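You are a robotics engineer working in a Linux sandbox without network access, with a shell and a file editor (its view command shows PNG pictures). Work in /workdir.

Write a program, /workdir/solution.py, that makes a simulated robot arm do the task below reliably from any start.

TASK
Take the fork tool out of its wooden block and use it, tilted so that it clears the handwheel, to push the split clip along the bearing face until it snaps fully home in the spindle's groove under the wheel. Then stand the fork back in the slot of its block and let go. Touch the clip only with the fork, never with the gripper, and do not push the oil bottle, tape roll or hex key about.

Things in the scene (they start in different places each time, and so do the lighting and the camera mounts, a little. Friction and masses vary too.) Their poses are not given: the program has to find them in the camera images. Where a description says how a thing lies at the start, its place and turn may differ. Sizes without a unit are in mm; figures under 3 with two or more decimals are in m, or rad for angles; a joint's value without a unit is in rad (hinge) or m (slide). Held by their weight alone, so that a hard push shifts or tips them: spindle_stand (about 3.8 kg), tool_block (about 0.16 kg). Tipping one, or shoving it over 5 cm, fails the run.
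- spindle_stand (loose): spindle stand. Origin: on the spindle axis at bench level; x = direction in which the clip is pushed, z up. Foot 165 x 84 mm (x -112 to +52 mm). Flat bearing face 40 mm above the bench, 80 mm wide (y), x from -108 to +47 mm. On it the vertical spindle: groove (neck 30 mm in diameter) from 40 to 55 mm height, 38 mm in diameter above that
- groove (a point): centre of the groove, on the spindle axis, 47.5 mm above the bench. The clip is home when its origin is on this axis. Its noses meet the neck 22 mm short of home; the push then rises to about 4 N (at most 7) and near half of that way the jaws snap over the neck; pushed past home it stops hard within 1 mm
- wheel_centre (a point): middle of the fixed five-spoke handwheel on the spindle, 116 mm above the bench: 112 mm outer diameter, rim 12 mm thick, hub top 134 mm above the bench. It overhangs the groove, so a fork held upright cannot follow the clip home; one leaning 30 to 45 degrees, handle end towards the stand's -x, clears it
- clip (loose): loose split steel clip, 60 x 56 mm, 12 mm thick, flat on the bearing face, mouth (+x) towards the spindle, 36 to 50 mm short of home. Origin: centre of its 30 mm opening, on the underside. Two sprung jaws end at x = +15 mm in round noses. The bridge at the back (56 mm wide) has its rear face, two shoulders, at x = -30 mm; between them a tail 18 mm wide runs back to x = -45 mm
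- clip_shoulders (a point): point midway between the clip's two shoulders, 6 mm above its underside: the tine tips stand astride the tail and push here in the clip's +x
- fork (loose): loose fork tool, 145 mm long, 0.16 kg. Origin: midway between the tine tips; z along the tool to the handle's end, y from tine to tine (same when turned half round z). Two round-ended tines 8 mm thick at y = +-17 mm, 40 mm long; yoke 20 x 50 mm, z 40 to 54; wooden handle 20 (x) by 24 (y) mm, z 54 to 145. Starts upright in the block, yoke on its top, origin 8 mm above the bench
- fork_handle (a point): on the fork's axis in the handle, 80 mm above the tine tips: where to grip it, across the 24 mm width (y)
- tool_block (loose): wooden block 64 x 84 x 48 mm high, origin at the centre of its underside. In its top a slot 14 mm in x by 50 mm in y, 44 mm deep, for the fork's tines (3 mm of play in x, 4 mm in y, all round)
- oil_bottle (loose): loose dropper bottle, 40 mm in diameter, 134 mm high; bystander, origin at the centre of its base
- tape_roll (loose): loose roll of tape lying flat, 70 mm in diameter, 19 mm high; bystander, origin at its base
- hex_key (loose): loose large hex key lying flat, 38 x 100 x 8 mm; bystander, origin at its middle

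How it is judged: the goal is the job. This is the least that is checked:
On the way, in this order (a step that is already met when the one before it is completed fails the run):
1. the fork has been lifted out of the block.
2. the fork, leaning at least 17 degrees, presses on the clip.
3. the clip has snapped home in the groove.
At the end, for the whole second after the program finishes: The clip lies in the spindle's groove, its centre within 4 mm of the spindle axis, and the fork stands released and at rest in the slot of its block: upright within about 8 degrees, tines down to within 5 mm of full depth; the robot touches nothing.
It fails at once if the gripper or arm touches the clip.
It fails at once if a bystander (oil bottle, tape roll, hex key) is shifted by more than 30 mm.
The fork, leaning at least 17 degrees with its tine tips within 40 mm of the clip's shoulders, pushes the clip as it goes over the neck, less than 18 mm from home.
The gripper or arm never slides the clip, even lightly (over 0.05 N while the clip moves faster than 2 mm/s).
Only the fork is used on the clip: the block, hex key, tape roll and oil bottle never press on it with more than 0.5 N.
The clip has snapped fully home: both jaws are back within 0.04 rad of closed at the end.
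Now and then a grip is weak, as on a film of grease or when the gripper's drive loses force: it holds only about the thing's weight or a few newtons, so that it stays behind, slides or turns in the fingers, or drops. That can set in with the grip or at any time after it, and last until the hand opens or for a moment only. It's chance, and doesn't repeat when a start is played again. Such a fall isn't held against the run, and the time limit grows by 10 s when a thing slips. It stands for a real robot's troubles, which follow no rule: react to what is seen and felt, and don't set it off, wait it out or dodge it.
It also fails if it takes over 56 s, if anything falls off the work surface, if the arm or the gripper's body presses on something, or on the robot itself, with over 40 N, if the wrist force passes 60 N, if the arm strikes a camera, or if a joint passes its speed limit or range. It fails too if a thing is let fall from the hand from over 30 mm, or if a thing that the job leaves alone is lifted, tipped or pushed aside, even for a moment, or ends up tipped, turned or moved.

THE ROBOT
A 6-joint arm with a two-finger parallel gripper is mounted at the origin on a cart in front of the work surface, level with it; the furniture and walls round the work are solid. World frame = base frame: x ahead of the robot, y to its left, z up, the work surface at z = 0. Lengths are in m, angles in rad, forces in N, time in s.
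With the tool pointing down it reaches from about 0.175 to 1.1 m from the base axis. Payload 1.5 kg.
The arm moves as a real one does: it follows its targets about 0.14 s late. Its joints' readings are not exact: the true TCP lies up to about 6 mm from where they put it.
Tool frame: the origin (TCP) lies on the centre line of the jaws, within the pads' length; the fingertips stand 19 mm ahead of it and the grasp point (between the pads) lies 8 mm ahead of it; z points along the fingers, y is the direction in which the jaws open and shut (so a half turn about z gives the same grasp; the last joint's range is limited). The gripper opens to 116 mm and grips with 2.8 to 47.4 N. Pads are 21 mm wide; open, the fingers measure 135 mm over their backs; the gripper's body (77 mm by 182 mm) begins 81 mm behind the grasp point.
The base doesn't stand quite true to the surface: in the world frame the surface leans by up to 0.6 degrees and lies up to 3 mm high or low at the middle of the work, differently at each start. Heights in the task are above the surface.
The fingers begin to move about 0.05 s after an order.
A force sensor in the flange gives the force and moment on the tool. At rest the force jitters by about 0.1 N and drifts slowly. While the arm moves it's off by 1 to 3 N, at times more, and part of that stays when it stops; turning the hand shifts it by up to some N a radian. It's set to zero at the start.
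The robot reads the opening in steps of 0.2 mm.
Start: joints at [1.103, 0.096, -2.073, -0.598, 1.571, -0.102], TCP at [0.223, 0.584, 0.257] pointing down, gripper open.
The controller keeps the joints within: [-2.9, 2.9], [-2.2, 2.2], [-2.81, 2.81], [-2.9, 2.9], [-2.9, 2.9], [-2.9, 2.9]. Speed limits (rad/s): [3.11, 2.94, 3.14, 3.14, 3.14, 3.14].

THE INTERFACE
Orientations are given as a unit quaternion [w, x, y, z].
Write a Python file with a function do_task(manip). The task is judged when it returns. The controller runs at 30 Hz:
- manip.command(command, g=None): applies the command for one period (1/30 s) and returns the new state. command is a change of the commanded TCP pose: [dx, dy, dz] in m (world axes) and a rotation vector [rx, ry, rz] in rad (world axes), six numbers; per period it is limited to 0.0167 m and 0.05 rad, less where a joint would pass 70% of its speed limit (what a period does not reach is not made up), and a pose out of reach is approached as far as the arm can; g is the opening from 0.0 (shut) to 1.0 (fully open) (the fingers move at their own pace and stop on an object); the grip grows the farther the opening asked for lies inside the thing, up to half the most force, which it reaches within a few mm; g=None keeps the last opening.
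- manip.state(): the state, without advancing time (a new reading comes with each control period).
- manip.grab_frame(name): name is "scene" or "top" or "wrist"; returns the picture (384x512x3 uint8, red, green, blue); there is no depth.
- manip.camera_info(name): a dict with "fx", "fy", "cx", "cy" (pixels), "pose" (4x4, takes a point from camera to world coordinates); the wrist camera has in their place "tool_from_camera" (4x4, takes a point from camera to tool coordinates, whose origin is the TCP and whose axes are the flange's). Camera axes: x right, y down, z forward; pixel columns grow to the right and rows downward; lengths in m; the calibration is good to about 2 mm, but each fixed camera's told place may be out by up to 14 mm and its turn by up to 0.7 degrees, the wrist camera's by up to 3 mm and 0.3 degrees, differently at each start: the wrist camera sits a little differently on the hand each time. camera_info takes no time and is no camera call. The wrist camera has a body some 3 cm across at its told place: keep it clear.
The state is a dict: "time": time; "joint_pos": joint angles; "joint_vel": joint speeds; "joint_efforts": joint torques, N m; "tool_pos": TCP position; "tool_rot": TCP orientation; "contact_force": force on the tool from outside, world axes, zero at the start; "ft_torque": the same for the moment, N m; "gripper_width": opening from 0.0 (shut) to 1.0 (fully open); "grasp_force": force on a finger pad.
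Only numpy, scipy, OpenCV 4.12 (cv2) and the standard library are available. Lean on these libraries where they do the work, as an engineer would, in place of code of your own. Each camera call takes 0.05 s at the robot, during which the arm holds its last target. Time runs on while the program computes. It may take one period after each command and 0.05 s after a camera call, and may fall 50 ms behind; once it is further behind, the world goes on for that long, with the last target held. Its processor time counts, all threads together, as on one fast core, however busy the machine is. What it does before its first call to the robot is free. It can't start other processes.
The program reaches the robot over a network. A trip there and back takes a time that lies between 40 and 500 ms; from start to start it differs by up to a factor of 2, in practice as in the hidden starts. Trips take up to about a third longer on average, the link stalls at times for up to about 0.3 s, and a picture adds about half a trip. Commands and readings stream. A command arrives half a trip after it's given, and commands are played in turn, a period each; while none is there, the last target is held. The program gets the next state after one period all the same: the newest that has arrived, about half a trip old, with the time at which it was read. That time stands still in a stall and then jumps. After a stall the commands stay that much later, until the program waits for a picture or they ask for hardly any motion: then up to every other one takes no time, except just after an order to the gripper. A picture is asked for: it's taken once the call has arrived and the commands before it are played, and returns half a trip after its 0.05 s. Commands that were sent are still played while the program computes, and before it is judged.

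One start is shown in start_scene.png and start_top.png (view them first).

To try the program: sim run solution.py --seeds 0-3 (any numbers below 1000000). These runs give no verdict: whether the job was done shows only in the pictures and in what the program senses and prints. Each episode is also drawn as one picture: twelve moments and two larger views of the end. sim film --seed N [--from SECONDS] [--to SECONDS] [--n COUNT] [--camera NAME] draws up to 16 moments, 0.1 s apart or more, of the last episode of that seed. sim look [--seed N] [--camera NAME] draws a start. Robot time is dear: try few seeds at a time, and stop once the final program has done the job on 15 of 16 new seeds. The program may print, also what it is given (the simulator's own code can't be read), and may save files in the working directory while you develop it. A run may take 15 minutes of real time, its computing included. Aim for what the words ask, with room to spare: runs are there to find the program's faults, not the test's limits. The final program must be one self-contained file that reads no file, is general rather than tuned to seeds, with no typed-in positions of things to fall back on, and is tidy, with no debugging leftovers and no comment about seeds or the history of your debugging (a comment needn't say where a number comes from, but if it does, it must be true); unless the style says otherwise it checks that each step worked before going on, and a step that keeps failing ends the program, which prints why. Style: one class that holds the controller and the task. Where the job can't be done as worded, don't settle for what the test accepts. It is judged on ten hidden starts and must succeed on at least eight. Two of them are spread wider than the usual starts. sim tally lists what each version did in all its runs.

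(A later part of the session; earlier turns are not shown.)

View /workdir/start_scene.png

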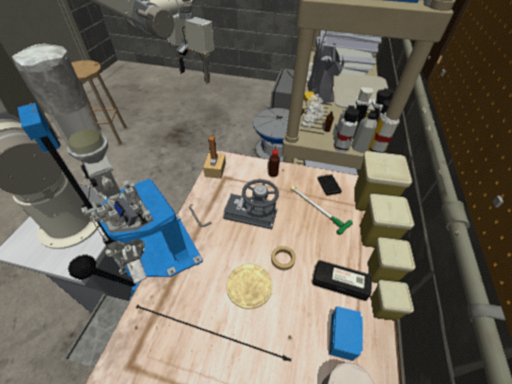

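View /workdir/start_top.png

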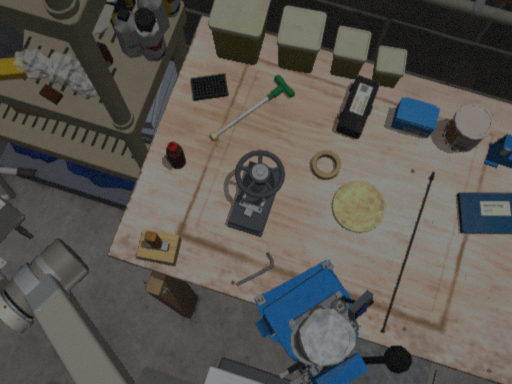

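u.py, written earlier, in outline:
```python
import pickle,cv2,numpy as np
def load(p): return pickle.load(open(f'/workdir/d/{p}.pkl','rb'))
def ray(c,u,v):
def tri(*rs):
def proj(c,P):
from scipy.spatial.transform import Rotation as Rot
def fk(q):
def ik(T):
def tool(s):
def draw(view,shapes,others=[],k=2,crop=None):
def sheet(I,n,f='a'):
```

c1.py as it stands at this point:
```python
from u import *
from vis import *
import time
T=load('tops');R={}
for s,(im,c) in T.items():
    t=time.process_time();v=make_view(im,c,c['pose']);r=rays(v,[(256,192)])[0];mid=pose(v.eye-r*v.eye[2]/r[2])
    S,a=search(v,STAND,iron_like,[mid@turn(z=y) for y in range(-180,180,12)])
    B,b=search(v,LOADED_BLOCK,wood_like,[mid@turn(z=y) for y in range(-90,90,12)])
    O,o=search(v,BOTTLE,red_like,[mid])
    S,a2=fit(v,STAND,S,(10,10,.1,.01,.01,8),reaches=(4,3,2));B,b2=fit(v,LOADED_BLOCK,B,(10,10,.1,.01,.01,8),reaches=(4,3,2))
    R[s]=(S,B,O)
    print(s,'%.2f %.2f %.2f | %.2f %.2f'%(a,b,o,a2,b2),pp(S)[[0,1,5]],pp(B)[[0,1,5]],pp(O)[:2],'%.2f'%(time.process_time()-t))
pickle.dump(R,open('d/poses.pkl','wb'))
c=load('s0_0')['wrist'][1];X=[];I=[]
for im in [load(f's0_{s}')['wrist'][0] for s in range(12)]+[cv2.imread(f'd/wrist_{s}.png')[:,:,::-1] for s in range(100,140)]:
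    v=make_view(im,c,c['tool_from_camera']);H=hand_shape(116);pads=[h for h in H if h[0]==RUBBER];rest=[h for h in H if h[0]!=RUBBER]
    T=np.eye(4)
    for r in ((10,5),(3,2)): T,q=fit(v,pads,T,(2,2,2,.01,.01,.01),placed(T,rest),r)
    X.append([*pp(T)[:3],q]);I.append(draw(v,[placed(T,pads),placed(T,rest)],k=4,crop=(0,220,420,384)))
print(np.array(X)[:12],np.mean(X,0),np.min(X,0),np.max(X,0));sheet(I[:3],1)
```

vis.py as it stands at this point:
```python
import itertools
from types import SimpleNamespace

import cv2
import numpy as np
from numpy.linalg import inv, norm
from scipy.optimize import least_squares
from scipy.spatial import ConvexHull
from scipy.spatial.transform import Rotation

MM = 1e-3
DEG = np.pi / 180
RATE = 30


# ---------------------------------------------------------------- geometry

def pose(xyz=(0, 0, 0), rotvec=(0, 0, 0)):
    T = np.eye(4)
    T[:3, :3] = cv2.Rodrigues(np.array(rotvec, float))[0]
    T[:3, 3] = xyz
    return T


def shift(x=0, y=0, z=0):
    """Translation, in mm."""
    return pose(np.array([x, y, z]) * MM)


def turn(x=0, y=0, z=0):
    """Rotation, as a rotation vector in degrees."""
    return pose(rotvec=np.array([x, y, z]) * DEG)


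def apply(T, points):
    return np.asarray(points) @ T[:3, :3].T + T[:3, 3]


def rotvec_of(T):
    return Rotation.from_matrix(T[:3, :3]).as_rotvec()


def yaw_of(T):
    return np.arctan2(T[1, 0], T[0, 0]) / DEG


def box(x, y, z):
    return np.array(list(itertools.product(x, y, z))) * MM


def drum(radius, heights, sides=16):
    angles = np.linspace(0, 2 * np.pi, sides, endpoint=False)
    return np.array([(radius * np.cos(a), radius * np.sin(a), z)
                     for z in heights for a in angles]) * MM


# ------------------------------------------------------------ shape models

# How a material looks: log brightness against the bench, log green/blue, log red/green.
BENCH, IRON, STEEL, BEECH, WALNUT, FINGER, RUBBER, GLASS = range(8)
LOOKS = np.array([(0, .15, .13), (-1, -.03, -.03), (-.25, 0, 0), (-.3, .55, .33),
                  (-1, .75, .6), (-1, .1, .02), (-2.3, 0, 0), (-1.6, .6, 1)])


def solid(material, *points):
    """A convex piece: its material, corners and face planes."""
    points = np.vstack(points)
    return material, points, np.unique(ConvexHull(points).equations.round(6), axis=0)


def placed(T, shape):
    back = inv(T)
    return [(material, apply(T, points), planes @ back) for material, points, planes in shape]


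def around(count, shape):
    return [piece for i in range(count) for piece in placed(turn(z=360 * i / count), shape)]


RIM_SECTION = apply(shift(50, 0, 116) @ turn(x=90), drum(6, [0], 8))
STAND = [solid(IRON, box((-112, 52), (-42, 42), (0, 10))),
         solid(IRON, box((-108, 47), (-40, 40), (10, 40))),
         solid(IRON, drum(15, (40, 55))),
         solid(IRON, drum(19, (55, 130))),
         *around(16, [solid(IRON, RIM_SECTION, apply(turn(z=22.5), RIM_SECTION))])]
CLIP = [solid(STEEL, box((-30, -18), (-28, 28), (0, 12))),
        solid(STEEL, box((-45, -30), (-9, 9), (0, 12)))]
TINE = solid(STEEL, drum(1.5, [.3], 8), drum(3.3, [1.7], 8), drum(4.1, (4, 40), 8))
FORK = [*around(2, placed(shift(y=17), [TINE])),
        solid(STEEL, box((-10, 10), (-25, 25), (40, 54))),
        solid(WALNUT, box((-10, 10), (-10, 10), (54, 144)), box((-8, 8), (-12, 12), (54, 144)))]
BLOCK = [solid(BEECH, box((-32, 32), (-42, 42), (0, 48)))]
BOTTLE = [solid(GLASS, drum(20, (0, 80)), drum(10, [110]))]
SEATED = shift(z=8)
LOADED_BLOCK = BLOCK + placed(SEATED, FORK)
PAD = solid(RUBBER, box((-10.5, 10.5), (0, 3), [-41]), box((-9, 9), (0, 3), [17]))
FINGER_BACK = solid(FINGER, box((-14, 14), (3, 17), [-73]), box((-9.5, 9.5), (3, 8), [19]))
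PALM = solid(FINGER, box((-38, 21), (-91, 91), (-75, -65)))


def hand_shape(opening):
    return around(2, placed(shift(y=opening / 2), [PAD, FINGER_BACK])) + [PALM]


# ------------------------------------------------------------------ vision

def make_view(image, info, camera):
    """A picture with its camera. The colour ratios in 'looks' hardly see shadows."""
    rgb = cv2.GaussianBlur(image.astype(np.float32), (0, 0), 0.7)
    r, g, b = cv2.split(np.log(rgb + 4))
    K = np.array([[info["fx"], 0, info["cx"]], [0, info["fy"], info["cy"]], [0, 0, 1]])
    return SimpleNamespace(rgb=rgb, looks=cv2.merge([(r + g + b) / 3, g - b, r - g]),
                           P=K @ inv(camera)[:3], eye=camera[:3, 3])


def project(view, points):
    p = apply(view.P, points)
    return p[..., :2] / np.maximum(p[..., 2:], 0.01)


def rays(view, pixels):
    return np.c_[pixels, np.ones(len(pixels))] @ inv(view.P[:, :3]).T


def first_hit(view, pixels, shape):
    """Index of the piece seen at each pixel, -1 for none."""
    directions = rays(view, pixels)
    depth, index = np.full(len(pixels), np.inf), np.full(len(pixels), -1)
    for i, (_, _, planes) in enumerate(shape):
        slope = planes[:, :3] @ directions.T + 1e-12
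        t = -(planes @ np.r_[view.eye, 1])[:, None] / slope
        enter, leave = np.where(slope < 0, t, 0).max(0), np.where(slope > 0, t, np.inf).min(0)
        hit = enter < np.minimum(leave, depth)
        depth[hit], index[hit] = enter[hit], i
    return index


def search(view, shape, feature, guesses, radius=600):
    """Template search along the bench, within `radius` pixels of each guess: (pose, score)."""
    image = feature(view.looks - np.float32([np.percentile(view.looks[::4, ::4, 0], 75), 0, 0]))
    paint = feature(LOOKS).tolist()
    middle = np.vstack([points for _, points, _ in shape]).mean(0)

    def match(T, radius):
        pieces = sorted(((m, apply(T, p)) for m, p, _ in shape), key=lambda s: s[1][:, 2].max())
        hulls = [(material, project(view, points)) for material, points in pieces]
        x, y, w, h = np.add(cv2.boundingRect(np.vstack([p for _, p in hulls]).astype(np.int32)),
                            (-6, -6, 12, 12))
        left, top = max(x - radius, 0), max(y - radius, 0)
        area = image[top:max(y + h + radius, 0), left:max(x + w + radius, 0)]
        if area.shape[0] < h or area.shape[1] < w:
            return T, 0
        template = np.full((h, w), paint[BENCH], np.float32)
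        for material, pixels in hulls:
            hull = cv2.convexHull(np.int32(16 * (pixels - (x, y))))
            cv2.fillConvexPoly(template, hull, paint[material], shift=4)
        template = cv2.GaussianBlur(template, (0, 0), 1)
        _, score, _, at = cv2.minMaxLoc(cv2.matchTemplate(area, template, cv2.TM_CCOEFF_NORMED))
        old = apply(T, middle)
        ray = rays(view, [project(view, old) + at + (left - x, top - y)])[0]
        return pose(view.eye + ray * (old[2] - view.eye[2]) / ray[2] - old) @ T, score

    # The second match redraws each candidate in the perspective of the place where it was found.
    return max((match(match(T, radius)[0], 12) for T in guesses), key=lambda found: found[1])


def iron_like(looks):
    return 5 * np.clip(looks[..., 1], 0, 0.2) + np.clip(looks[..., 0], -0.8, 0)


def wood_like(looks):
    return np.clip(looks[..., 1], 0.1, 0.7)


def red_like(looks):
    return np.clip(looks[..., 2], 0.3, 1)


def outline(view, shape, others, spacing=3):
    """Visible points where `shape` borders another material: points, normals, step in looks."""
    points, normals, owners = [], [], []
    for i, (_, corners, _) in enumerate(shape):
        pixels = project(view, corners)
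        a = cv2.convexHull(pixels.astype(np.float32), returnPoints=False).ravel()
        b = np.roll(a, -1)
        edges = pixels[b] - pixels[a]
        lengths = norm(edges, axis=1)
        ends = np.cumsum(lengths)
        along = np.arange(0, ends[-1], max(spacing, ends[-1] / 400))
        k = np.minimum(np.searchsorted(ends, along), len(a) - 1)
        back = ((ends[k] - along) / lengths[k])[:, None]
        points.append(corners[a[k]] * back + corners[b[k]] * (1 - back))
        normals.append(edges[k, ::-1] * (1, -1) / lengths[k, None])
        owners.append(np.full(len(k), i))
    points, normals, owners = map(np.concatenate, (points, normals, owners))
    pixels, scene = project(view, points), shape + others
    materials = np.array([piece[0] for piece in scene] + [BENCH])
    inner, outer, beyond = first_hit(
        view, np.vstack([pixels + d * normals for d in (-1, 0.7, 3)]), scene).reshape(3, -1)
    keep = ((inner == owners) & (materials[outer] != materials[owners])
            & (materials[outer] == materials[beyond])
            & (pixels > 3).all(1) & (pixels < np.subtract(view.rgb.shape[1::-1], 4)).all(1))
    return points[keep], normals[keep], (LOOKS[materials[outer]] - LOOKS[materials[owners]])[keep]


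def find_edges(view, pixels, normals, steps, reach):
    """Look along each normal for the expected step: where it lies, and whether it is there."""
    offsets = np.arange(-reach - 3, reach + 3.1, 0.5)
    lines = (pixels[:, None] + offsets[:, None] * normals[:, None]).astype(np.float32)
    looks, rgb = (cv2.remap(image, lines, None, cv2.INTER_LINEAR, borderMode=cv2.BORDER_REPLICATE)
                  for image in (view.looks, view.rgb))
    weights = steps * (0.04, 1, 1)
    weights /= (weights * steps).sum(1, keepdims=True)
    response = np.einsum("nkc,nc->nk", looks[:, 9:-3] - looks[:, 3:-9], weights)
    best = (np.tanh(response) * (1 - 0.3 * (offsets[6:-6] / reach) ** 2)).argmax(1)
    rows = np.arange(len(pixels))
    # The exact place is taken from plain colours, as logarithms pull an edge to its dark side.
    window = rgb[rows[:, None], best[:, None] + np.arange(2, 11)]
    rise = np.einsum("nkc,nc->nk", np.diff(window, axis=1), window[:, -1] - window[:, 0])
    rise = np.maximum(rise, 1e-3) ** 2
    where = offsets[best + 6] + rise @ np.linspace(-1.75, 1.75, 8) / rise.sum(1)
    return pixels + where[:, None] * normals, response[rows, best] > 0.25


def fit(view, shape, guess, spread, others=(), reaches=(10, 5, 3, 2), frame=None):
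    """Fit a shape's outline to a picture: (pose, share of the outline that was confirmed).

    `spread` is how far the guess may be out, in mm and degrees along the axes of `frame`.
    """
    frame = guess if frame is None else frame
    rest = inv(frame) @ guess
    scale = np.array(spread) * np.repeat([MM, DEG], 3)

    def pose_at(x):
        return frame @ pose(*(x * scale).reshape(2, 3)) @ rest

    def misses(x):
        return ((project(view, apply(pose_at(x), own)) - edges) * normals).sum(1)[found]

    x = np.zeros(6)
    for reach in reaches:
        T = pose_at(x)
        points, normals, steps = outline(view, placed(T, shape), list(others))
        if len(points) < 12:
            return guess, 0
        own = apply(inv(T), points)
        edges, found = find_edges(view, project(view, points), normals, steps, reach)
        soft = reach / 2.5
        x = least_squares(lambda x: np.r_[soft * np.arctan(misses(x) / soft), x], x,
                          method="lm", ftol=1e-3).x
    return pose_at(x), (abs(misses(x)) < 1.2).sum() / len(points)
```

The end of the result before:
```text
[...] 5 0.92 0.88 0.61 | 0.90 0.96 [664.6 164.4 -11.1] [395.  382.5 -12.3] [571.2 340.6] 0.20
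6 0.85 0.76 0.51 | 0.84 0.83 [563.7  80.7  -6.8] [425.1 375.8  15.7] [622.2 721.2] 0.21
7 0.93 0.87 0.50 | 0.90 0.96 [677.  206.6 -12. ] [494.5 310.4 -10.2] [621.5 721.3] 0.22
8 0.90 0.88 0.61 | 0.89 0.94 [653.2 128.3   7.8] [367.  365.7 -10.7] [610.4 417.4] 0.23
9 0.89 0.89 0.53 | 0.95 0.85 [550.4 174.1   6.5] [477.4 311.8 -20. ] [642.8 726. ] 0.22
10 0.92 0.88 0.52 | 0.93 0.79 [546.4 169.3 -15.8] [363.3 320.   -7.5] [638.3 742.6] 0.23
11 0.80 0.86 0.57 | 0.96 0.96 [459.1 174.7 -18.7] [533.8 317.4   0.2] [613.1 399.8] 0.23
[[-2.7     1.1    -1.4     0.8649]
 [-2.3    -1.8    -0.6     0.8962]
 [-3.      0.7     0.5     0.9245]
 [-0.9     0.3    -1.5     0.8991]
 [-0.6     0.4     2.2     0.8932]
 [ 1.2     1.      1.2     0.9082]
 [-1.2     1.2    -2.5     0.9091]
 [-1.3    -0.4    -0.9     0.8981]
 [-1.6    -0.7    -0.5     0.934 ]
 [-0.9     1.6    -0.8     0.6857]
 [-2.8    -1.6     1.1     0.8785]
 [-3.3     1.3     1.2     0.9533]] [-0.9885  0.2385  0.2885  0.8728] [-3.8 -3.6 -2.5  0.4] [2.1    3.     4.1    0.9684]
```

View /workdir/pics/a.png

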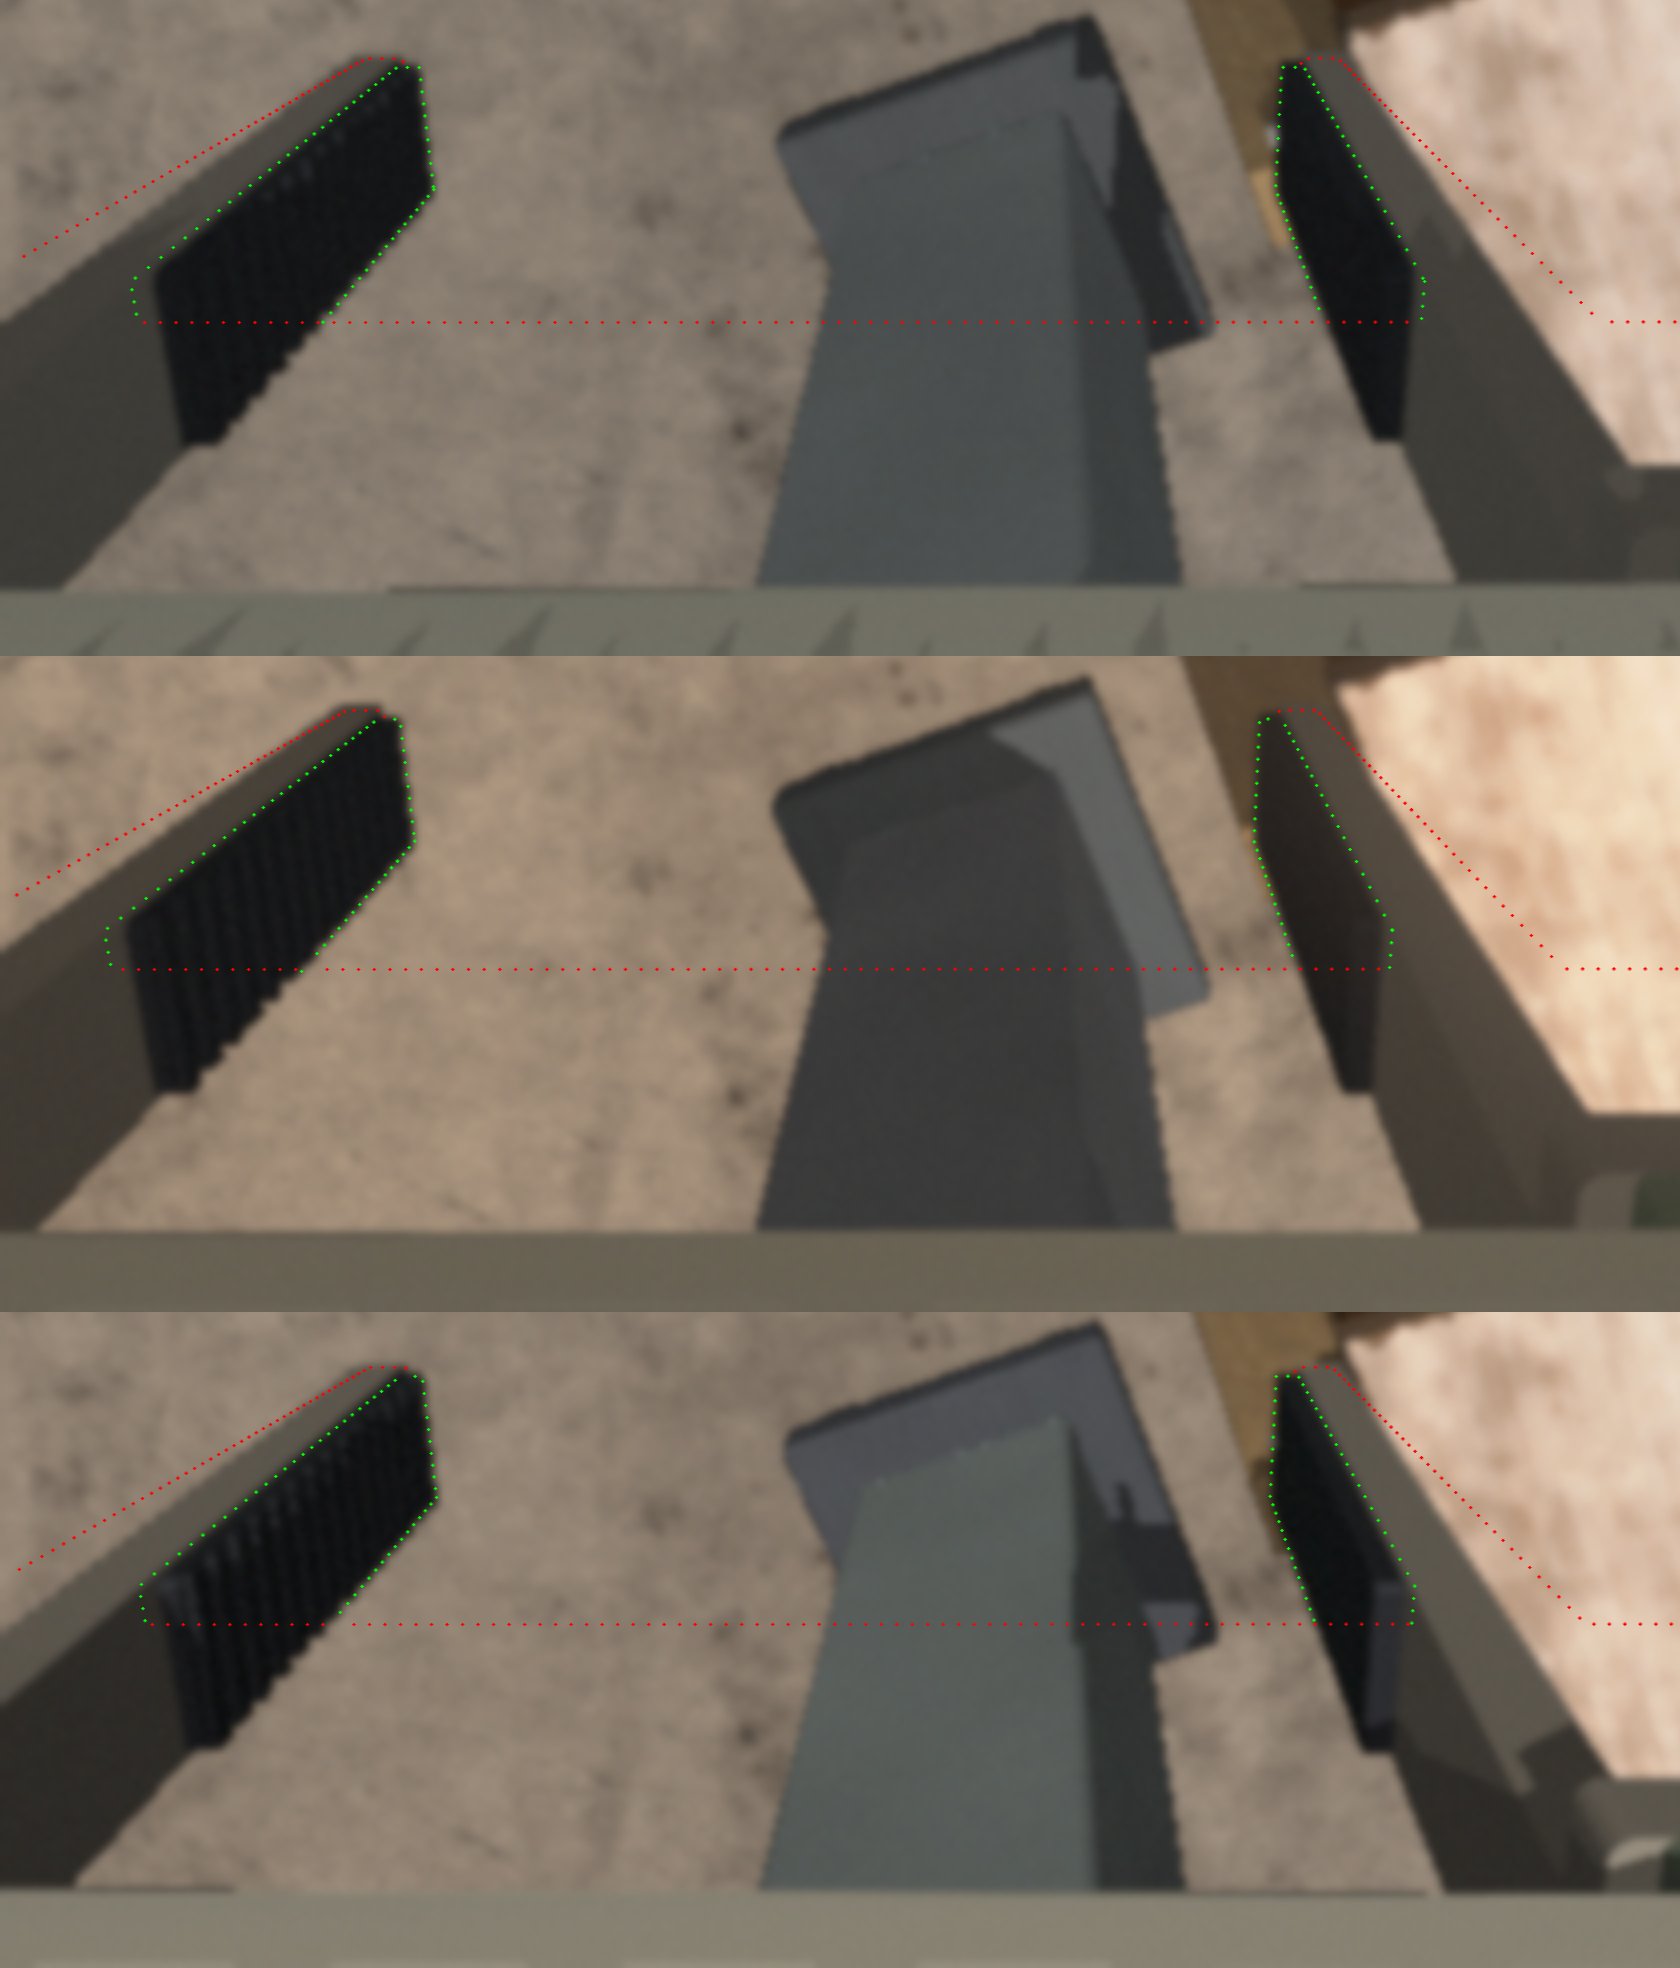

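```bash
cd /workdir; sed -i 's/^FINGER_BACK = .*/FINGER_BACK = solid(FINGER, box((-12, 12), (2.5, 11), [-75]), box((-9.5, 9.5), (2.5, 8), [19]))/; s/^PALM = .*/PALM = solid(FINGER, box((-38, 15), (-91, 91), (-85, -75)))/' vis.py
cat > c2.py <<'E'
from u import *
import vis
from vis import *
c=load('s0_0')['wrist'][1]
Vs=[make_view(im,c,c['tool_from_camera']) for im in [load(f's0_{s}')['wrist'][0] for s in range(12)]+[cv2.imread(f'd/wrist_{s}.png')[:,:,::-1] for s in range(100,140)]]
def ev(p,Vs):
    vis.PAD=solid(RUBBER,box((-p[0],p[0]),(p[5],2.5),[p[2]]),box((-p[1],p[1]),(p[5],2.5),[p[3]]))
    vis.FINGER_BACK=solid(FINGER,box((-p[4],p[4]),(2.5,11),[-75]),box((-9.5,9.5),(2.5,8),[19]))
    H=hand_shape(116);pads=[h for h in H if h[0]==RUBBER];rest=[h for h in H if h[0]!=RUBBER];X=[]
    for v in Vs:
        T=np.eye(4)
        for r in ((10,),(5,),(3,),(2,)): T,q=fit(v,pads,T,(2,2,2,.01,.01,.01),placed(T,rest),r)
        P,n,st=outline(v,placed(T,pads),placed(T,rest));e,f=find_edges(v,project(v,P),n,st,2)
        X.append([*pp(T)[:3],q,np.minimum(abs(((e-project(v,P))*n).sum(1)),1.5).mean()])
    return np.array(X)
p=np.array([10.5,9,-40,17,12,0.]);f=lambda p:ev(p,Vs[:6])[:,4].mean();b=f(p)
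for st in (.6,.6,.3,.3):
  for i in (0,1,2,5):
    for d in (st,-st):
        q=p.copy();q[i]+=d;x=f(q)
        if x<b:b,p=x,q
print(p,b);X=ev(p,Vs);print(X[:12],X.mean(0),X.min(0),X.max(0))
E
python3 c2.py
cat > c3.py <<'E'
from u import *
from vis import *
import time
S0,B0,_=load('poses')[0];I=[]
for f,idx in (('s1_0',(0,1,2,3,5,6)),('s2_0',(0,1,2))):
  V,log,C=load(f);c=C['wrist']
  for i in idx:
    t=time.process_time()
    T=tool(V[i][1]);v=make_view(V[i][0],c,T@shift(1.7,-1.1,1.4)@c['tool_from_camera']);H=placed(T,hand_shape(116*V[i][1]['gripper_width']))
    B,b=fit(v,LOADED_BLOCK,B0,(10,10,5,.3,.3,5),H,(20,10,5,3,2));S,s=fit(v,STAND,S0,(10,10,5,.3,.3,5),H,(20,10,5,3,2))
    K,k=fit(v,CLIP,S@shift(-43,0,40),(8,3,.01,.01,.01,5),H+placed(S,STAND));F,g=fit(v,FORK,B@SEATED,(2,2,.1,1,1,3),H+placed(B,BLOCK),(4,3,2))
    print(pp(B),round(b,2),pp(S),round(s,2),pp(inv(S)@K)[[0,1,5]],round(k,2),pp(inv(B)@F),round(g,2),round(time.process_time()-t,2))
    I.append(draw(v,[placed(B,BLOCK),placed(F,FORK),placed(S,STAND),placed(K,CLIP)],H,3,(0,0,460,270)))
sheet([I[2],I[4],I[5],I[6]],2)
E
python3 c3.py
```

View /workdir/pics/a.png

```text
[  9.9   9.9 -38.8  17.   12.    0. ] 0.2409603384062021
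[[-2.3     1.3    -1.5     0.949   0.2528]
 [-1.9    -1.6    -1.      0.9427  0.2473]
 [-2.5     0.8     0.1     0.9221  0.2697]
 [-0.5     0.4    -1.7     0.9494  0.235 ]
 [-0.1     0.5     1.8     0.8816  0.2162]
 [ 1.7     1.1     0.9     0.9671  0.2248]
 [-0.8     1.3    -2.7     0.9684  0.1917]
 [-0.9    -0.3    -1.1     0.9557  0.261 ]
 [-1.2    -0.6    -0.9     0.9618  0.2485]
 [-0.6     1.6    -1.1     0.7436  0.249 ]
 [-2.4    -1.5     1.      0.961   0.2526]
 [-2.8     1.4     0.8     0.9548  0.2569]] [-0.65    0.3635 -0.1019  0.9334  0.2411] [-3.4    -3.3    -2.7     0.6974  0.1741] [2.4    3.1    2.7    0.9868 0.2969]
[484.1 405.6   7.8   0.4   0.  -22.7] 0.93 [553.4 215.3   4.9   0.5  -0.  -19.9] 0.87 [-36.4  -0.2   3.7] 0.81 [-0.5  0.7  8.   0.5  0.2  1.1] 0.9 0.07
[483.2 406.5   1.1   0.3  -0.1 -22.7] 0.83 [553.  215.1   2.8   0.2  -0.  -19.5] 0.95 [-36.   -0.9   3.3] 0.58 [ 0.2  1.   8.   0.4 -0.1  0.1] 0.97 0.08
[484.6 406.4   6.2   0.4  -0.4 -22.6] 0.84 [554.6 215.3   2.    0.1   0.1 -19.4] 0.94 [-36.6   2.6   3.1] 0.53 [ 0.8  0.6  8.   0.7 -0.4 -0.2] 0.84 0.07
[484.3 405.8   7.    0.1  -0.5 -22.6] 0.82 [554.3 215.    8.1   0.2  -0.6 -19.6] 0.86 [-38.3   2.5   3.2] 0.95 [-0.1  0.2  8.  -1.  -1.   1.8] 0.78 0.09
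[483.4 408.5   1.1  -0.2   0.4 -22.3] 0.72 [553.1 215.7   8.4   0.3  -0.2 -19.4] 0.72 [-37.    2.6   3.1] 0.86 [ 0.3  2.1  8.  -0.7 -0.6  0. ] 0.77 0.09
[483.3 404.5   7.4  -0.1  -0.2 -22.7] 0.9 [553.3 215.    7.8   0.1  -0.2 -19.5] 0.81 [-36.5   2.2   3.3] 0.69 [-0.1 -0.2  8.  -0.5 -0.3  0.4] 0.83 0.08
[485.5 405.2   4.    0.5  -0.2 -22.6] 0.93 [554.9 214.6   3.1   0.1   0.1 -19.6] 0.9 [-37.2   2.7   3.3] 0.42 [ 0.9  0.3  8.   0.3 -0.6  0.9] 0.92 0.07
[484.9 404.5   5.4   0.   -0.1 -22.7] 0.91 [554.1 214.6   7.2   0.2   0.1 -19.5] 0.82 [-43.  -0.  -0.] 0 [ 0.4  1.   8.   1.2 -0.3 -0.3] 1.0 0.06
[484.7 406.4   6.8   0.   -0.1 -22.6] 0.87 [553.7 216.4   4.4   0.3  -0.2 -19.5] 0.95 [-36.    1.3   3.4] 0.86 [-0.1  1.   8.   1.4  0.   0.7] 0.92 0.07
```

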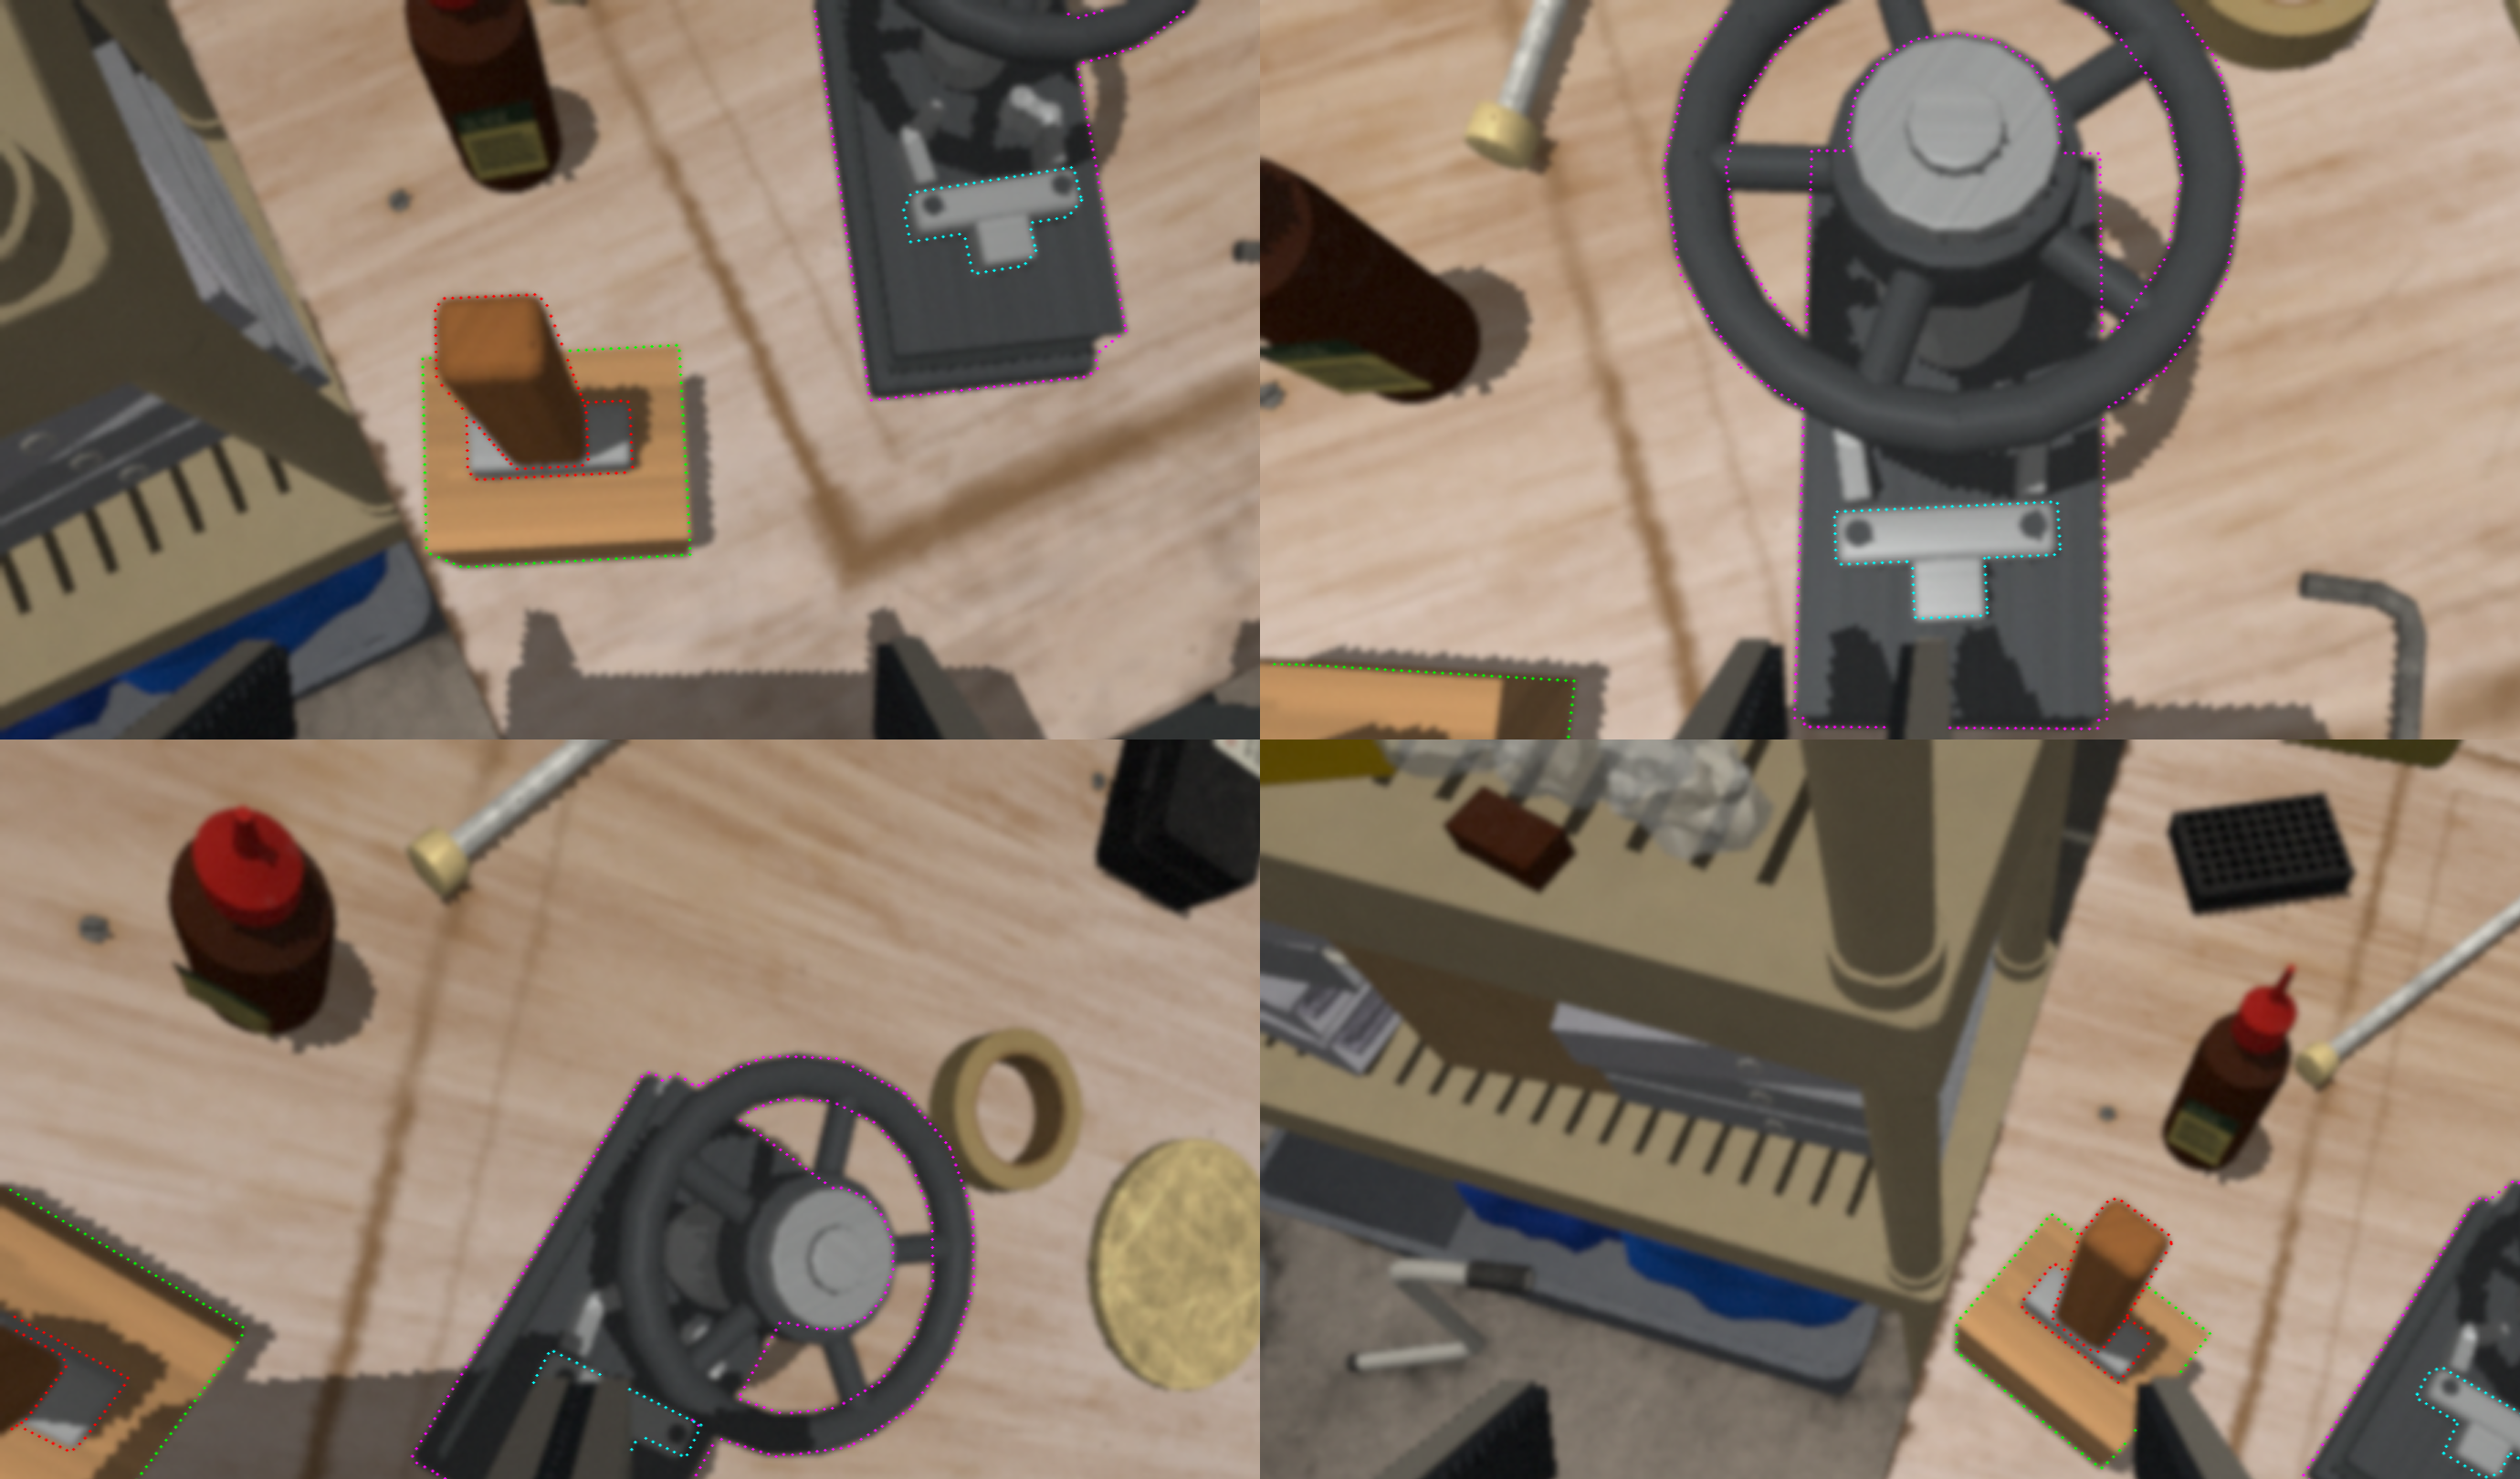

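```bash
cd /workdir; python3 - <<'E'
s=open('vis.py').read()
s=s.replace("PAD = solid(RUBBER, box((-10.5, 10.5), (0, 3), [-41]), box((-9, 9), (0, 3), [17]))","PAD = solid(RUBBER, box((-10.3, 9.6), (0, 2.5), (-38.8, 17)))")
s=s.replace("""CLIP = [solid(STEEL, box((-30, -18), (-28, 28), (0, 12))),
        solid(STEEL, box((-45, -30), (-9, 9), (0, 12)))]""","""CLIP = [solid(STEEL, box((-30, -18), (-28, 28), (11.5, 12))),  # only its top shows brightly
        solid(STEEL, box((-45, -30), (-9, 9), (11.5, 12)))]""")
s=s.replace("""         solid(IRON, drum(19, (55, 130))),
""","""         solid(IRON, drum(19, (55, 130))),
         solid(IRON, drum(23, (108, 124))),
""")
open('vis.py','w').write(s)
E
cat > c4.py <<'E'
from u import *
from vis import *
S0=shift(554,215,6)@turn(z=-19.5);B0=shift(484,406,6)@turn(z=-22.6);O=[]
for f,idx in (('s1_0',range(7)),('s2_0',(0,1,2,3))):
  V,log,C=load(f);c=C['wrist']
  for i in idx:
    T=tool(V[i][1]);v=make_view(V[i][0],c,T@shift(1.7,-1.1,1.4)@c['tool_from_camera']);H=placed(T,hand_shape(116*V[i][1]['gripper_width']))
    for k,(sh,G) in enumerate(((STAND,S0),(BLOCK,B0))):
        ot=H+placed(B0@SEATED,FORK)
        X,q=fit(v,sh,G,(10,10,5,.3,.3,5),ot)
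        if q<.5: continue
        P,n,st=outline(v,placed(X,sh),ot);e,ok=find_edges(v,project(v,P),n,st,2);O.append((k,T,apply(inv(X),P)[ok],n[ok],e[ok],V[i][1]['joint_pos']))
def FK(q):
    T=np.eye(4);T[:3,3]=fk(q)[0][-1];T[:3,:3]=(Rot.from_euler('ZY',[q[0],q[1]-q[2]+q[3]])*Rot.from_euler('ZX',[q[4]-np.pi/2,q[5]])).as_matrix()@np.array([[0,0,1],[0,-1,0],[1,0,0]]);return T
for sig in ([.001]*5,[.001,.001,.001,.001,1],[.001,.001,.001,100,1],[10,.001,.001,100,1],[10,10,10,100,1]):
  def res(x):
    X=[S0@shift(*x[:3])@turn(*x[3:6]),B0@shift(*x[6:9])@turn(*x[9:12])];cam=shift(*x[12:15])@c['tool_from_camera']@turn(*x[15:18]);r=[]
    for k,T,P,n,e,q in O:
        Q=apply(inv(FK(q+x[23:29]*DEG)@cam)@X[k],P);u=Q[:,:2]/Q[:,2:];u=u*(1+x[21]*.01*(u**2).sum(1,keepdims=True))*(c['fx']+x[18])+[c['cx']+x[19],c['cy']+x[20]]
        r.append(np.arctan((((u-e)*n).sum(1)+x[22])*2)/2)
    return np.r_[np.concatenate(r),x[12:15]/2,x[15:18]/.2,x[18:23]/sig,x[23:]/.2]
  o=least_squares(res,np.zeros(29));x=o.x.round(2);print(round(o.cost,1),len(o.fun),'S',x[:6],'B',x[6:12],'\n   cam',x[12:18],'f cx cy k1% bias',x[18:23],x[23:])
E
python3 c4.py
```

```text
208.8 3095 S [-2.14 -1.92 -2.49 -0.18 -0.28 -0.15] B [-1.04 -2.71 -2.12  0.37  0.33 -0.27] 
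   cam [ 1.78 -2.22  1.47  0.13  0.21  0.14] f cx cy k1% bias [-0.  0.  0. -0. -0.] [-0.    0.3  -0.12  0.02  0.12  0.04]
202.6 3095 S [-3.06 -2.81 -2.89 -0.16 -0.21 -0.15] B [-1.69 -4.23 -1.96  0.02  0.43 -0.25] 
   cam [ 1.62 -1.93  1.15  0.15  0.18  0.13] f cx cy k1% bias [-0.   0.   0.  -0.  -0.2] [-0.    0.3  -0.2   0.07  0.11  0.05]
200.5 3095 S [-3.13 -2.89 -2.66 -0.12 -0.22 -0.15] B [-1.74 -4.31 -1.53  0.04  0.33 -0.28] 
   cam [ 1.4  -1.82  1.69  0.15  0.16  0.13] f cx cy k1% bias [-0.    0.    0.   -0.7  -0.21] [-0.    0.24 -0.22  0.08  0.11  0.05]
197.7 3095 S [-2.71 -2.39 -1.94 -0.07 -0.3  -0.15] B [-1.49 -3.61 -0.77  0.2   0.41 -0.25] 
   cam [ 1.02 -1.95  3.15  0.17  0.18  0.13] f cx cy k1% bias [-1.9   0.    0.   -0.53 -0.16] [ 0.    0.16 -0.21  0.07  0.12  0.05]
196.0 3095 S [-3.13 -2.53 -1.55  0.03 -0.27 -0.13] B [-1.89 -3.79 -0.57  0.33  0.38 -0.24] 
   cam [ 0.79 -1.39  2.3   0.19  0.29  0.14] f cx cy k1% bias [-1.39  1.27  0.16 -0.52 -0.16] [ 0.    0.13 -0.21  0.15  0.15  0.04]
```

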